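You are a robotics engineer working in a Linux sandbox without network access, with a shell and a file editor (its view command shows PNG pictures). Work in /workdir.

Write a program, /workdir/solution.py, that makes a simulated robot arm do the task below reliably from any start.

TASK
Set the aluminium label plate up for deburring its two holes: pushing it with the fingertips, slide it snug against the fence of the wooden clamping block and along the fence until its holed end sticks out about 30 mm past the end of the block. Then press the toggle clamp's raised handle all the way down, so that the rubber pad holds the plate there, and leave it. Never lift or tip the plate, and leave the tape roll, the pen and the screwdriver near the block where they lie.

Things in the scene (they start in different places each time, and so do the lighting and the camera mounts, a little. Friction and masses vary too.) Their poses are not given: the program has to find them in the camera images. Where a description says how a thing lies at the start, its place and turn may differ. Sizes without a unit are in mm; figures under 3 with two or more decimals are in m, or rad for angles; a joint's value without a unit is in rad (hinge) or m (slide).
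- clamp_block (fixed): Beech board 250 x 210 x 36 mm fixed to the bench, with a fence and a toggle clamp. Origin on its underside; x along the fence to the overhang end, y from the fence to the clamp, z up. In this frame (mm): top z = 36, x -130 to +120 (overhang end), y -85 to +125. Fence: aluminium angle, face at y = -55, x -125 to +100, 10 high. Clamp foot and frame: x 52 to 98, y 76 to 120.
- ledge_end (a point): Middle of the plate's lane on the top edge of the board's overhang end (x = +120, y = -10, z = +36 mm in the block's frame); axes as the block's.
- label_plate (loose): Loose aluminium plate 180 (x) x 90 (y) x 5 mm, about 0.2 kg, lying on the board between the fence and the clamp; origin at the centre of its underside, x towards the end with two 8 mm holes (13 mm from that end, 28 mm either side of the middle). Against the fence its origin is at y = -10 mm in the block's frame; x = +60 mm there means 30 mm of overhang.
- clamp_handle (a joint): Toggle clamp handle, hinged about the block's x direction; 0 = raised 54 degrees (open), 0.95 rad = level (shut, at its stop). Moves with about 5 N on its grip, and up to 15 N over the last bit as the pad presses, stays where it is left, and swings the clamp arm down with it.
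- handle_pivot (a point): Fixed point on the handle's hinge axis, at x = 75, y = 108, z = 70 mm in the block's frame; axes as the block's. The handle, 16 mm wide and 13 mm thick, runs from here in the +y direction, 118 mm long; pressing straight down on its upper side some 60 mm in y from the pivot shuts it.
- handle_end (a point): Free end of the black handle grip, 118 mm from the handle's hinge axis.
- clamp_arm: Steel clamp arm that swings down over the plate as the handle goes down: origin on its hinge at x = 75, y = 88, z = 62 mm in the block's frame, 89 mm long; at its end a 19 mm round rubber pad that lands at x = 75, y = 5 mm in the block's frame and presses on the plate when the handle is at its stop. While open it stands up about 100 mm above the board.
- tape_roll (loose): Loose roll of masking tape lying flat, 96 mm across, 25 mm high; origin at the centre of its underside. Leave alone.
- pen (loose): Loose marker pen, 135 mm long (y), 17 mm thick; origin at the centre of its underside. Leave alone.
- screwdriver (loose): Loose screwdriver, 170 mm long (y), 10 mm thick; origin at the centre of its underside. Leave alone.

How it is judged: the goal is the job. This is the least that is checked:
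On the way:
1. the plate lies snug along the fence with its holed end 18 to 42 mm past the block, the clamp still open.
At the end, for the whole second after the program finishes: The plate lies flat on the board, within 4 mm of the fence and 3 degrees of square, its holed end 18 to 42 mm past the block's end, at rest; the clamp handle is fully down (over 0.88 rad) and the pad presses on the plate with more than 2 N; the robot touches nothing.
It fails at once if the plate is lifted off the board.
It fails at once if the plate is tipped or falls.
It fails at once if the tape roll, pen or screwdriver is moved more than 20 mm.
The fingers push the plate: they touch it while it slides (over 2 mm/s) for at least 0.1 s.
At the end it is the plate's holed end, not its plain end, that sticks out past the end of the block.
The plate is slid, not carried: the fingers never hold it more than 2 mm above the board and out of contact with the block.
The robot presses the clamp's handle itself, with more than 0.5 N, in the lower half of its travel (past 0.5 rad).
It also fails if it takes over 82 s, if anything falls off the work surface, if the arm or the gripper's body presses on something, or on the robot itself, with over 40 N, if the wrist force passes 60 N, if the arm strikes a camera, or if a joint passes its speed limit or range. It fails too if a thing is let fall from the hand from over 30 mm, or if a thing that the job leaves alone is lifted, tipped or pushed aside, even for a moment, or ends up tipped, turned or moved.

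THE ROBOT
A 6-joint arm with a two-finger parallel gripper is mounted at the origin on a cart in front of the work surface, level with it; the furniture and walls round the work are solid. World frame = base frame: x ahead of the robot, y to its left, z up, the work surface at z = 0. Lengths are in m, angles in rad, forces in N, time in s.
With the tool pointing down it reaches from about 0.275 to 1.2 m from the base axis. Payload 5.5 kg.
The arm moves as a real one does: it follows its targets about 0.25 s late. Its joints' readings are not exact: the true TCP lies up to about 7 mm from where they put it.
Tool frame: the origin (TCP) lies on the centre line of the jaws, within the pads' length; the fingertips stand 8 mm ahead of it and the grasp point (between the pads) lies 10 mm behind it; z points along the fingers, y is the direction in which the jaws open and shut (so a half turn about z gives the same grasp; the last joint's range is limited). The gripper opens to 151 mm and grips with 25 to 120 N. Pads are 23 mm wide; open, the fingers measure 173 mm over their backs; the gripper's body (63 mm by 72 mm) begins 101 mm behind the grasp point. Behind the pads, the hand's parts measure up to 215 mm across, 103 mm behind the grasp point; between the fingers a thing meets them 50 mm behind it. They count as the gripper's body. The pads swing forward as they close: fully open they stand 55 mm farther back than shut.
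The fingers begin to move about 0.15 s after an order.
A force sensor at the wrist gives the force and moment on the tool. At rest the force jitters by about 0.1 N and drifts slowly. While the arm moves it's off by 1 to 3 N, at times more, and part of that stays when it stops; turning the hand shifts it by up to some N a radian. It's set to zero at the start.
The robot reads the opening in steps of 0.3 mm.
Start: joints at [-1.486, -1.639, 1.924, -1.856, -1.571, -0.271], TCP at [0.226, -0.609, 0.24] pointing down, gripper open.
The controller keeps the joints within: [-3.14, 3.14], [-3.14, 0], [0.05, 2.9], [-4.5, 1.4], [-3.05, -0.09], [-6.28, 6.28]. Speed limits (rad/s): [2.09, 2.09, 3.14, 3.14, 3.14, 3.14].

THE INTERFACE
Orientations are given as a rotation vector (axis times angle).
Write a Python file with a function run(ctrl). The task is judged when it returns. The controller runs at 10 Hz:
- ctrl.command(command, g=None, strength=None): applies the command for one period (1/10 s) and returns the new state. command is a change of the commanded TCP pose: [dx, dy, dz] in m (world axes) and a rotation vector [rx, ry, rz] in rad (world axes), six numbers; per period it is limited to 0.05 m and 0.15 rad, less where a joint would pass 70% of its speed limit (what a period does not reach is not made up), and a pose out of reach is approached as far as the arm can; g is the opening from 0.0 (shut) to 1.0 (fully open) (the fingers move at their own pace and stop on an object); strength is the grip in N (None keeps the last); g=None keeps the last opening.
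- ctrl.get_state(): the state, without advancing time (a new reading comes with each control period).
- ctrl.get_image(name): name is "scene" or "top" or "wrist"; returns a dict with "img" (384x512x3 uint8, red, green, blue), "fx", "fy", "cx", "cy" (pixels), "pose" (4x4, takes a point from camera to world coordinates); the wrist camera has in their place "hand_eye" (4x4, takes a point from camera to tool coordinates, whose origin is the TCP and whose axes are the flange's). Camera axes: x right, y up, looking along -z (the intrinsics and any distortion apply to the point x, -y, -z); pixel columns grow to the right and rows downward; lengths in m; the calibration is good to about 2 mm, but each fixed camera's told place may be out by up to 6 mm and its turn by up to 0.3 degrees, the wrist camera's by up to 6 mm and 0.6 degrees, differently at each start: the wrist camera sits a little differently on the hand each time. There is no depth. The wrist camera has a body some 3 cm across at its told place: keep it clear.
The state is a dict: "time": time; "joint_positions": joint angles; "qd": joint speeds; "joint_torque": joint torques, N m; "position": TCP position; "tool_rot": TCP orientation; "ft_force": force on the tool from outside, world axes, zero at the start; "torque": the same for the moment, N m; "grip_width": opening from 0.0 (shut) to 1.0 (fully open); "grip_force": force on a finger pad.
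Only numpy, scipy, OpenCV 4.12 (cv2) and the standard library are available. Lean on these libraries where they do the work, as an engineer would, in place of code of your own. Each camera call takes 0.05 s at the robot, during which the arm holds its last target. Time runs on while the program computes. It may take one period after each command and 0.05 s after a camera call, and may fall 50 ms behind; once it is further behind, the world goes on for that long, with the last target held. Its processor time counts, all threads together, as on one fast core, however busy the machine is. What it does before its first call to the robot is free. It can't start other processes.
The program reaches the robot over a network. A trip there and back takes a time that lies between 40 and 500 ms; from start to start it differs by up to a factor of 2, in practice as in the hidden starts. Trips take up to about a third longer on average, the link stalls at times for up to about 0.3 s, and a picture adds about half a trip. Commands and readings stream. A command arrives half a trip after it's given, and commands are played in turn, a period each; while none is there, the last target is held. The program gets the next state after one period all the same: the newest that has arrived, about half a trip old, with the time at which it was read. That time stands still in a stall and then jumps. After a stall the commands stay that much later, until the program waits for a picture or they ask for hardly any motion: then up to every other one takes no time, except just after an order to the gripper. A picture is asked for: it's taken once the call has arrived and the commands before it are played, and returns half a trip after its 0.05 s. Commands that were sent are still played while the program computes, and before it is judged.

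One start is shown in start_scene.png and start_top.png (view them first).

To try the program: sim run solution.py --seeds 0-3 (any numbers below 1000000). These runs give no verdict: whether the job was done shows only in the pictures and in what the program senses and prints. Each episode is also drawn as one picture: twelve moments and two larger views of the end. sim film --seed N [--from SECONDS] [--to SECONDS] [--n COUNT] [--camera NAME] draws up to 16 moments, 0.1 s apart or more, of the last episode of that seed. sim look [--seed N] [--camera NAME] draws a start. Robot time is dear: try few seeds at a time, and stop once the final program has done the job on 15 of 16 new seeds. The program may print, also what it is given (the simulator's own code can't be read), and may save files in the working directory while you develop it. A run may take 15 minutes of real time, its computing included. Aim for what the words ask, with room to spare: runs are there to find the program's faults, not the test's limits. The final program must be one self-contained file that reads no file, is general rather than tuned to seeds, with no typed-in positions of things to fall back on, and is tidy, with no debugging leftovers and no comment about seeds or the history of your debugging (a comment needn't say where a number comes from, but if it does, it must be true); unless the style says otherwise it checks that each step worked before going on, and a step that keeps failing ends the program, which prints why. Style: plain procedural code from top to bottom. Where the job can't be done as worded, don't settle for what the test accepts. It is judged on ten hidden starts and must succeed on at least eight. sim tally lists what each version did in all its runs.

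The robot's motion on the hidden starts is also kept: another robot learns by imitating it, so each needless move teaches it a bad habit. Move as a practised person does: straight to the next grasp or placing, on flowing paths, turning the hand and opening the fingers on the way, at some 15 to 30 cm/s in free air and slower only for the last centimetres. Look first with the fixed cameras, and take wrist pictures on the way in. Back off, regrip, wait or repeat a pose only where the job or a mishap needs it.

View /workdir/start_scene.png

View /workdir/start_top.png

```bash
cd /workdir; ls -la; sim --help; sim run --help; sim look --help; sim film --help; nproc; python3 -c "import cv2,scipy,numpy;print(cv2.__version__,scipy.__version__,numpy.__version__)"
```

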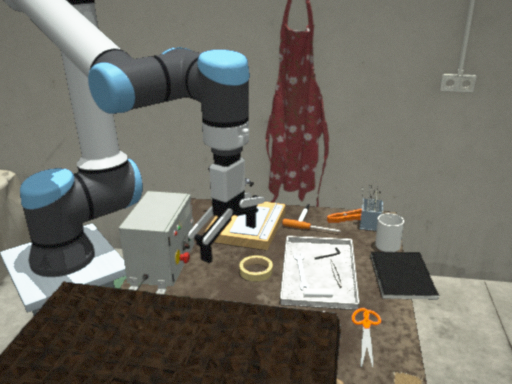

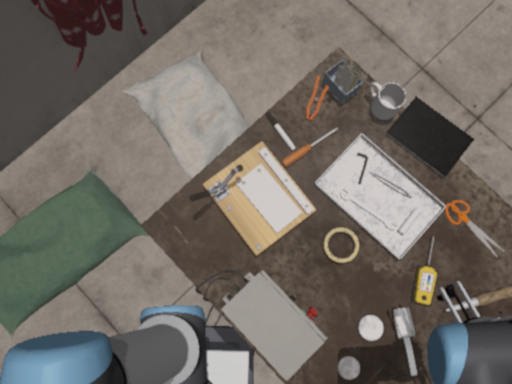

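```text
total 560
drwxr-xr-x  3 agent agent   4096 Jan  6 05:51 .
drwxr-xr-x 23 root  root    4096 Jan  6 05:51 ..
drwxr-xr-x  2 agent agent   4096 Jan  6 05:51 pics
-rw-r--r--  1 agent agent 306953 Jan  1  1970 start_scene.png
-rw-r--r--  1 agent agent 250931 Jan  1  1970 start_top.png
usage: sim [-h] {run,look,film,tally} ...

positional arguments:
  {run,look,film,tally}

options:
  -h, --help            show this help message and exit
usage: sim run [-h] [--seeds SEEDS] [--film] program

positional arguments:
  program

options:
  -h, --help     show this help message and exit
  --seeds SEEDS
  --film
usage: sim look [-h] [--seed SEED] [--camera CAMERA]

options:
  -h, --help       show this help message and exit
  --seed SEED
  --camera CAMERA
usage: sim film [-h] [--seed SEED] [--from START] [--to STOP] [--n N]
                [--camera CAMERA]

options:
  -h, --help       show this help message and exit
  --seed SEED
  --from START
  --to STOP
  --n N
  --camera CAMERA
4
4.12.0 1.16.1 2.3.5
```

```bash
cd /workdir; for s in 0 1 2 3 4 5; do sim look --seed $s --camera top; done; sim look --seed 0 --camera wrist; sim look --seed 1; ls pics; sim tally
```

```text
picture: /workdir/pics/look_1.png
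picture: /workdir/pics/look_2.png
picture: /workdir/pics/look_3.png
picture: /workdir/pics/look_4.png
picture: /workdir/pics/look_5.png
picture: /workdir/pics/look_6.png
picture: /workdir/pics/look_7.png
picture: /workdir/pics/look_8.png
look_1.png
look_2.png
look_3.png
look_4.png
look_5.png
look_6.png
look_7.png
look_8.png
no runs yet
```

```bash
cd /workdir; python3 -c "
import cv2,numpy as np
I=[cv2.imread(f'pics/look_{i}.png') for i in range(1,9)]
print([i.shape for i in I])
I=[cv2.resize(i,(512,384)) for i in I]
cv2.imwrite('m.png',np.vstack([np.hstack(I[:4]),np.hstack(I[4:])]))"
```

View /workdir/m.png

```text
[(384, 512, 3), (384, 512, 3), (384, 512, 3), (384, 512, 3), (384, 512, 3), (384, 512, 3), (384, 512, 3), (384, 512, 3)]
```

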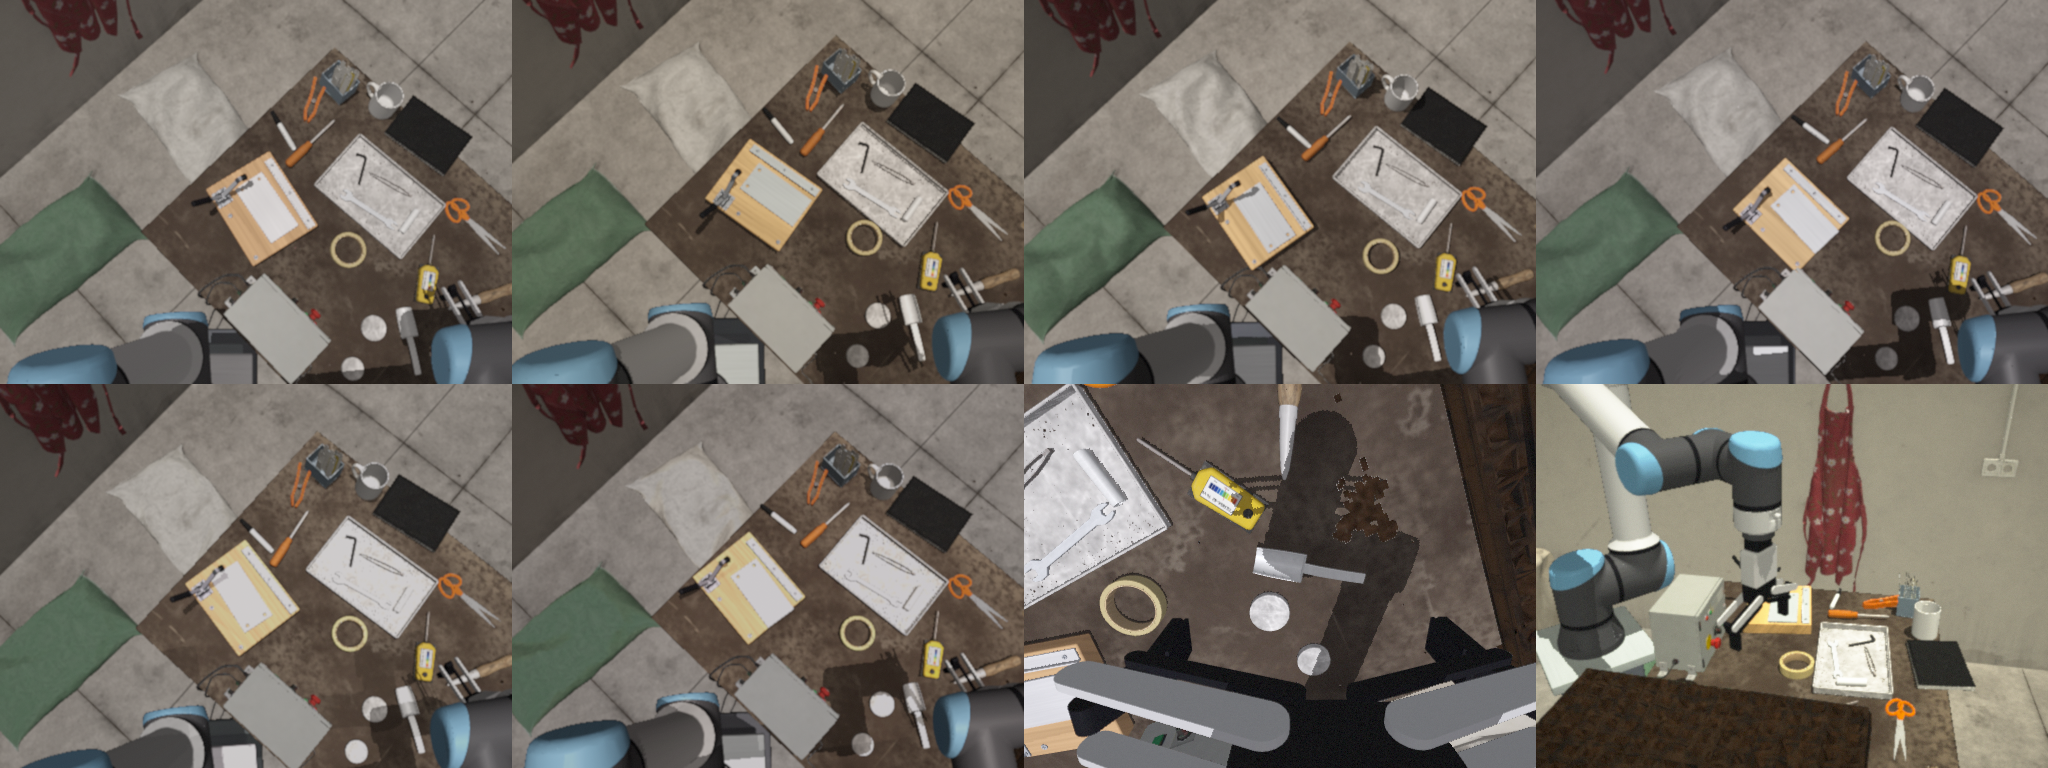

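```bash
cd /workdir; python3 -c "
import cv2,numpy as np
I=[cv2.imread(f'pics/look_{i}.png') for i in range(1,7)]+[cv2.imread('start_top.png')]*2
I=[cv2.resize(i[120:290,165:335],None,fx=3,fy=3,interpolation=cv2.INTER_CUBIC) for i in I]
cv2.imwrite('m.png',np.vstack([np.hstack(I[:4]),np.hstack(I[4:])]))"
cat > probe.py <<'E'
import numpy as np, pickle, time
def run(ctrl):
    s=ctrl.get_state(); print(s)
    d={}
    for n in ['top','scene','wrist']:
        d[n]=ctrl.get_image(n); print(n,{k:v for k,v in d[n].items() if k!='img'}, ctrl.get_state()['time'])
    d['s']=s
    pickle.dump(d,open('probe_%d.pkl'%(time.time()*10),'wb'))
E
sim run probe.py --seeds 0; ls
```

View /workdir/m.png

```text
seed 0: ran (1.79 s)
  peaks (forces smoothed over 0.04 s; joint_speed as a share of its limit): {'wrist_N': 0.03, 'joint_speed': 0.0}
  printed:
    {'time': 0.0, 'joint_positions': array([-1.48601351, -1.63870731,  1.924226  , -1.856295  , -1.57079991,
           -0.27103535]), 'qd': array([ 4.43644775e-04, -1.98227696e-04, -1.75872841e-03, -5.36171436e-04,
           -2.02699600e-03, -2.06563475e-05]), 'joint_torque': array([ 2.04871415e-02, -4.06572854e+01, -4.70581208e+01, -4.53154663e+00,
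           -5.81681487e-03,  9.91382663e-03]), 'position': array([ 0.22640764, -0.60929422,  0.23999748]), 'tool_rot': array([-2.57950023e+00,  1.79323743e+00,  2.44114674e-05]), 'ft_force': array([0., 0., 0.]), 'torque': array([-3.72108151e-05, -5.23568056e-04,  3.16711762e-04]), 'grip_force': 0.0, 'grip_width': 0.9990716180371354}
    top {'fx': 501.1531609158712, 'fy': 501.1531609158712, 'cx': 253.20341742366105, 'cy': 186.04468804116073, 'pose': array([[-4.28303235e-03,  9.77348316e-01, -2.11593773e-01,
             3.09615168e-01],
           [-9.99990270e-01, -3.96258049e-03,  1.93847535e-03,
            -1.60711086e-01],
           [ 1.05610826e-03,  2.11600017e-01,  9.77355778e-01,
             1.40432838e+00],
           [ 0.00000000e+00,  0.00000000e+00,  0.00000000e+00,
             1.00000000e+00]])} 0.125
    scene {'fx': 502.0970543319826, 'fy': 502.0970543319826, 'cx': 250.43774004046884, 'cy': 192.49114495224885, 'pose': array([[ 0.82113638,  0.2802852 , -0.49716722, -0.24171099],
           [-0.56998735,  0.35824733, -0.73944119, -1.38912814],
           [-0.0291456 ,  0.89056109,  0.45392894,  0.85538873],
           [ 0.        ,  0.        ,  0.        ,  1.        ]])} 0.2667
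    wrist {'fx': 296.39447445345195, 'fy': 296.39447445345195, 'cx': 257.587598572249, 'cy': 197.31739018429099, 'hand_eye': array([[ 7.77384175e-05,  9.41066755e-01,  3.38220871e-01,
             9.14140745e-02],
           [ 9.99999976e-01, -3.59991858e-06, -2.19828693e-04,
            -1.59161939e-02],
           [-2.05655907e-04,  3.38220880e-01, -9.41066732e-01,
            -2.15716419e-01],
           [ 0.00000000e+00,  0.00000000e+00,  0.00000000e+00,
             1.00000000e+00]])} 0.4583
1 run
m.png
pics
probe.py
probe_17992147560.pkl
start_scene.png
start_top.png
```

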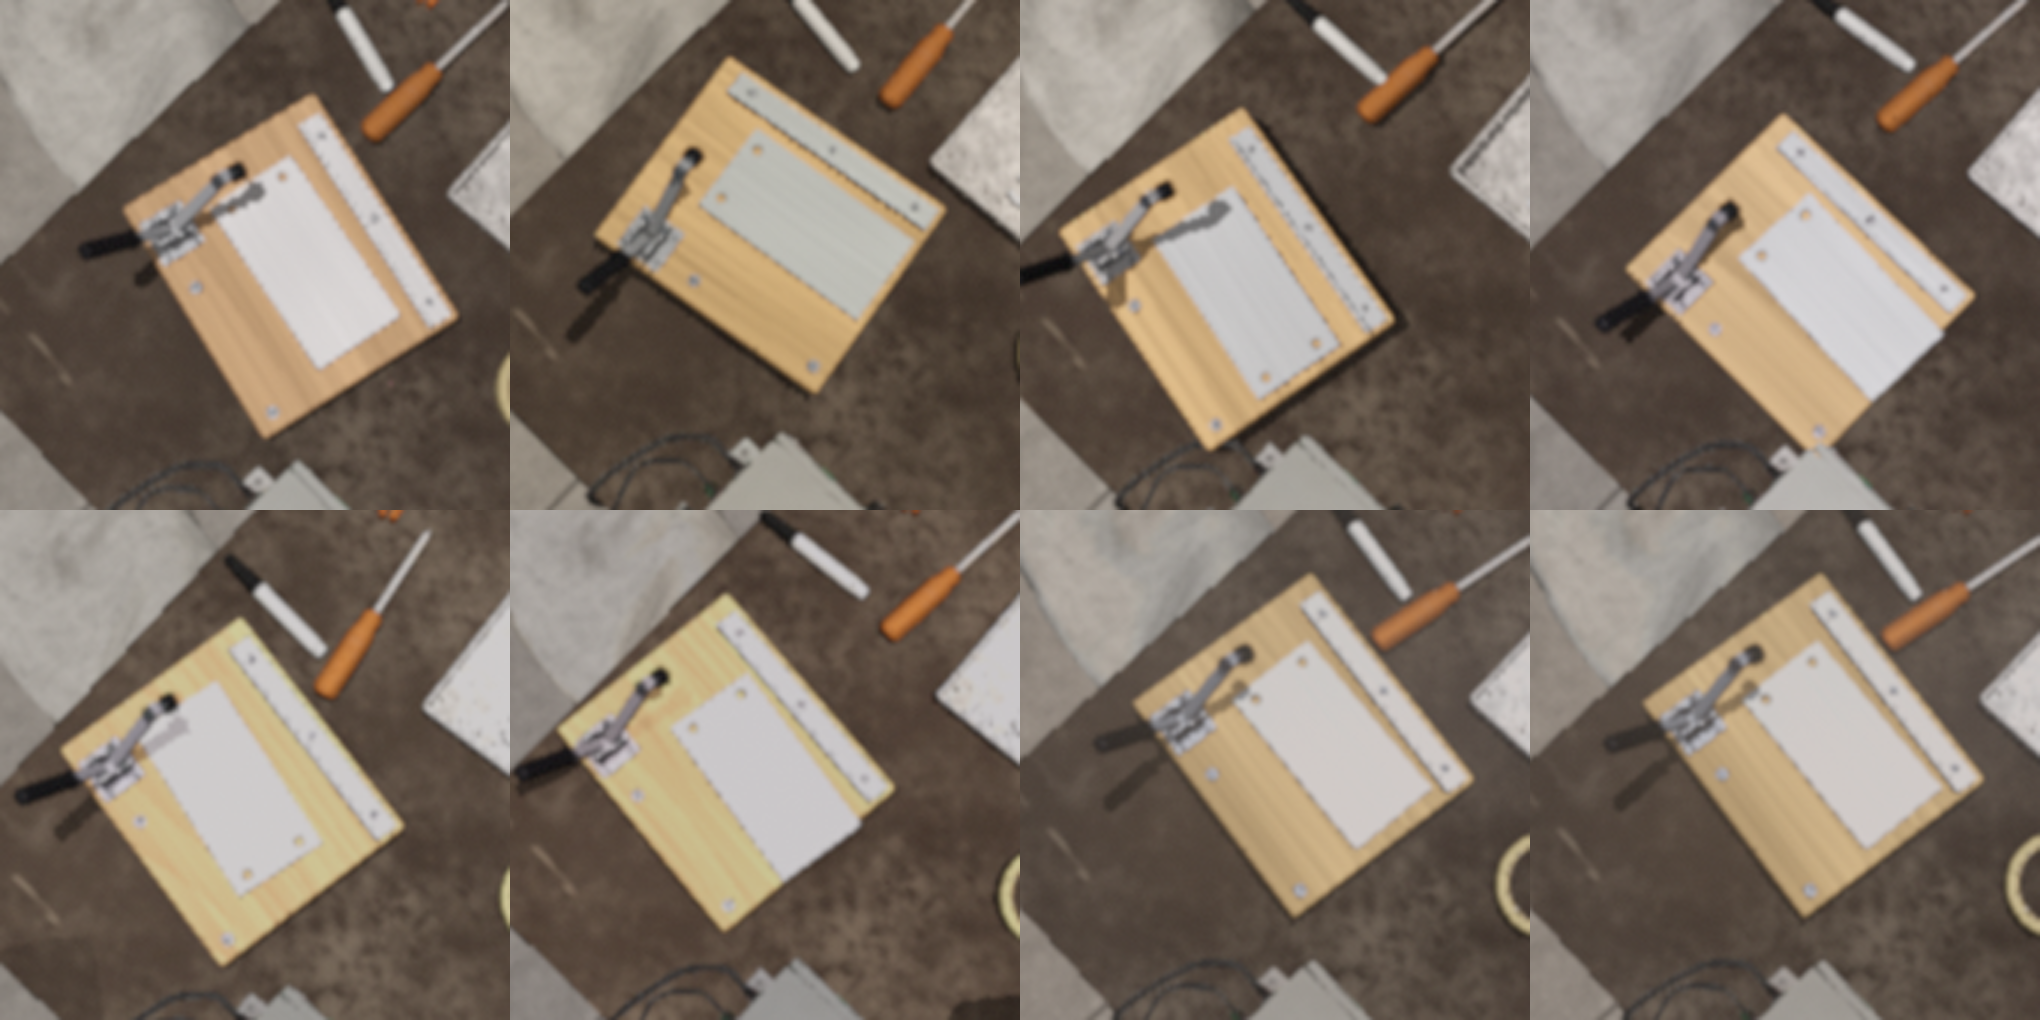

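```bash
cd /workdir; mkdir -p data; mv probe_*.pkl data/p0.pkl
cat > probe.py <<'E'
import numpy as np, pickle, time
from scipy.spatial.transform import Rotation as R
def run(ctrl):
    s=ctrl.get_state(); d={'top':ctrl.get_image('top'),'scene':ctrl.get_image('scene'),'w':[],'log':[]}
    cur=np.r_[s['position'],np.radians(-69.6)]
    def go(t,T,g=None):
        nonlocal cur
        a=cur.copy(); n=int(T*10)
        for i in range(1,n+1):
            u=i/n; u=u*u*(3-2*u); p=a+(np.array(t)-a)*u; e=p-cur; cur=p
            s=ctrl.command([e[0],e[1],e[2],0,0,e[3]],g); d['log'].append((cur.copy(),s))
        for i in range(8): d['log'].append((cur.copy(),ctrl.command([0]*6)))
        im=ctrl.get_image('wrist'); d['w'].append((im,ctrl.get_state()))
    go([0.52,-0.2,0.26,np.radians(45)],3,0.45)
    go([0.52,-0.2,0.17,np.radians(45)],1,0.45)
    d['scene2']=ctrl.get_image('scene')
    go([0.52,-0.2,0.2,np.radians(45)],1,0.)
    pickle.dump(d,open('data/q_%d.pkl'%(time.time()*10),'wb'))
E
for s in 2 3; do sim run probe.py --seeds $s; mv data/q_* data/v$s.pkl; done
python3 -c "
import pickle,cv2,numpy as np
rows=[]
for s in (2,3):
    d=pickle.load(open(f'data/v{s}.pkl','rb'))
    rows.append(np.hstack([w[0]['img'] for w in d['w']]+[d['scene2']['img']]))
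    for c,st in d['log'][:40:2]: print(round(st['time'],2),c[:3].round(4),st['position'].round(4),st['ft_force'].round(1),round(st['grip_width'],3))
    print(d['w'][0][0]['hand_eye'])
cv2.imwrite('m.png',np.vstack(rows)[...,::-1])"
```

View /workdir/m.png

```text
seed 2: ran (9.69 s)
  peaks (forces smoothed over 0.04 s; joint_speed as a share of its limit): {'wrist_N': 0.57, 'joint_speed': 0.21}
seed 2 drawn, picture: /workdir/pics/film_2_2.png
1 run
seed 3: ran (9.54 s)
  peaks (forces smoothed over 0.04 s; joint_speed as a share of its limit): {'wrist_N': 0.59, 'joint_speed': 0.21}
seed 3 drawn, picture: /workdir/pics/film_3_3.png
1 run
0.45 [ 0.2274 -0.608   0.2401] [ 0.2264 -0.6093  0.24  ] [ 0.   0.  -0.1] 0.999
0.65 [ 0.2346 -0.5978  0.2406] [ 0.2273 -0.6081  0.2401] [-0.2  0.3 -0. ] 0.934
0.84 [ 0.2482 -0.579   0.2415] [ 0.2319 -0.6017  0.2404] [-0.1 -0.6  0.1] 0.738
1.05 [ 0.2669 -0.5528  0.2428] [ 0.2428 -0.5867  0.2411] [-0.  -1.3  0.2] 0.481
1.25 [ 0.2898 -0.5209  0.2443] [ 0.2591 -0.5644  0.2423] [-0.2 -1.  -0.8] 0.45
1.45 [ 0.3159 -0.4846  0.2461] [ 0.2801 -0.5356  0.2438] [ 0.2 -0.  -1.9] 0.45
1.65 [ 0.344  -0.4453  0.248 ] [ 0.3046 -0.5017  0.2454] [-0.5 -0.2 -0.3] 0.45
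1.85 [ 0.3732 -0.4046  0.25  ] [ 0.3318 -0.4643  0.2473] [ 0.3 -0.  -0.9] 0.45
2.04 [ 0.4024 -0.364   0.252 ] [ 0.3593 -0.4263  0.2491] [-0.  -0.9  0.4] 0.45
2.24 [ 0.4305 -0.3247  0.2539] [ 0.3883 -0.3859  0.251 ] [-1.1  0.4  0.4] 0.45
2.45 [ 0.4566 -0.2884  0.2557] [ 0.4179 -0.3446  0.253 ] [-0.8 -0.2 -0.4] 0.45
2.65 [ 0.4795 -0.2565  0.2572] [ 0.4446 -0.3071  0.2548] [-0.   0.6 -1. ] 0.45
2.85 [ 0.4983 -0.2303  0.2585] [ 0.4686 -0.2733  0.2565] [-1.1  0.9 -0.4] 0.45
3.04 [ 0.5118 -0.2115  0.2594] [ 0.4882 -0.2455  0.2579] [ 0.9 -0.8  0.6] 0.45
3.25 [ 0.519  -0.2013  0.2599] [ 0.5046 -0.2222  0.259 ] [-0.5 -0.   0.1] 0.45
3.45 [ 0.52 -0.2   0.26] [ 0.5146 -0.2079  0.2596] [-0.2  0.9  0.1] 0.45
3.65 [ 0.52 -0.2   0.26] [ 0.5186 -0.202   0.2599] [ 0.2 -0.4  0.2] 0.45
3.84 [ 0.52 -0.2   0.26] [ 0.5197 -0.2005  0.26  ] [-0.4  0.1  0.6] 0.45
4.05 [ 0.52 -0.2   0.26] [ 0.5199 -0.2001  0.26  ] [ 0.  -0.3  0.3] 0.45
4.38 [ 0.52   -0.2     0.2575] [ 0.52 -0.2   0.26] [-0.  -0.1  0.5] 0.45
[[ 7.77384175e-05  9.41066755e-01  3.38220871e-01  9.14130398e-02]
 [ 9.99999976e-01 -3.59991858e-06 -2.19828693e-04 -1.59080034e-02]
 [-2.05655907e-04  3.38220880e-01 -9.41066732e-01 -2.15721698e-01]
 [ 0.00000000e+00  0.00000000e+00  0.00000000e+00  1.00000000e+00]]
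0.33 [ 0.2274 -0.608   0.2401] [ 0.2264 -0.6093  0.24  ] [-0.  0.  0.] 0.999
0.53 [ 0.2347 -0.5978  0.2406] [ 0.2272 -0.6082  0.24  ] [-0.4 -0.9  0.1] 0.94
0.72 [ 0.2482 -0.579   0.2415] [ 0.2316 -0.6022  0.2404] [-0.3 -0.  -0.6] 0.738
0.93 [ 0.2669 -0.5529  0.2428] [ 0.2422 -0.5875  0.2411] [-0.6 -0.9 -0.7] 0.481
1.13 [ 0.2898 -0.5209  0.2443] [ 0.2583 -0.5654  0.2422] [-0.2  0.2 -1.4] 0.45
1.33 [ 0.3159 -0.4846  0.2461] [ 0.2791 -0.5369  0.2437] [-0.2 -1.   0.6] 0.45
1.53 [ 0.344  -0.4453  0.248 ] [ 0.3036 -0.5032  0.2454] [-0.8 -2.2 -0.8] 0.45
1.73 [ 0.3732 -0.4047  0.25  ] [ 0.3307 -0.4658  0.2472] [ 2.2 -1.7  1.2] 0.45
1.93 [ 0.4024 -0.364   0.252 ] [ 0.3593 -0.4263  0.2491] [ 0.2 -2.4 -0.5] 0.45
2.13 [ 0.4305 -0.3247  0.2539] [ 0.3883 -0.3859  0.251 ] [-0.9 -1.2  0.7] 0.45
2.33 [ 0.4566 -0.2884  0.2557] [ 0.4156 -0.3479  0.2529] [ 1.4  0.1 -0.1] 0.45
2.52 [ 0.4795 -0.2565  0.2572] [ 0.4425 -0.3102  0.2547] [-1.6 -0.6  0.2] 0.45
2.73 [ 0.4983 -0.2303  0.2585] [ 0.4668 -0.2759  0.2564] [ 1.1 -0.  -0.6] 0.45
2.93 [ 0.5118 -0.2115  0.2594] [ 0.4882 -0.2455  0.2578] [-0.6 -0.2 -1.1] 0.45
3.13 [ 0.519  -0.2013  0.2599] [ 0.5041 -0.2229  0.2589] [-0.7  0.2 -0.5] 0.45
3.33 [ 0.52 -0.2   0.26] [ 0.5143 -0.2083  0.2596] [ 0.3 -1.  -0.6] 0.45
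3.53 [ 0.52 -0.2   0.26] [ 0.5185 -0.2021  0.2599] [-0.2  0.  -0.4] 0.45
3.73 [ 0.52 -0.2   0.26] [ 0.5196 -0.2005  0.26  ] [-0.5 -0.2 -0.5] 0.45
3.93 [ 0.52 -0.2   0.26] [ 0.5199 -0.2001  0.26  ] [-0.5 -0.1 -0.5] 0.45
4.28 [ 0.52   -0.2     0.2575] [ 0.52 -0.2   0.26] [-0.7  0.  -0.5] 0.45
[[ 7.77384175e-05  9.41066755e-01  3.38220871e-01  9.14128554e-02]
 [ 9.99999976e-01 -3.59991858e-06 -2.19828693e-04 -1.59137326e-02]
 [-2.05655907e-04  3.38220880e-01 -9.41066732e-01 -2.15717637e-01]
 [ 0.00000000e+00  0.00000000e+00  0.00000000e+00  1.00000000e+00]]
```

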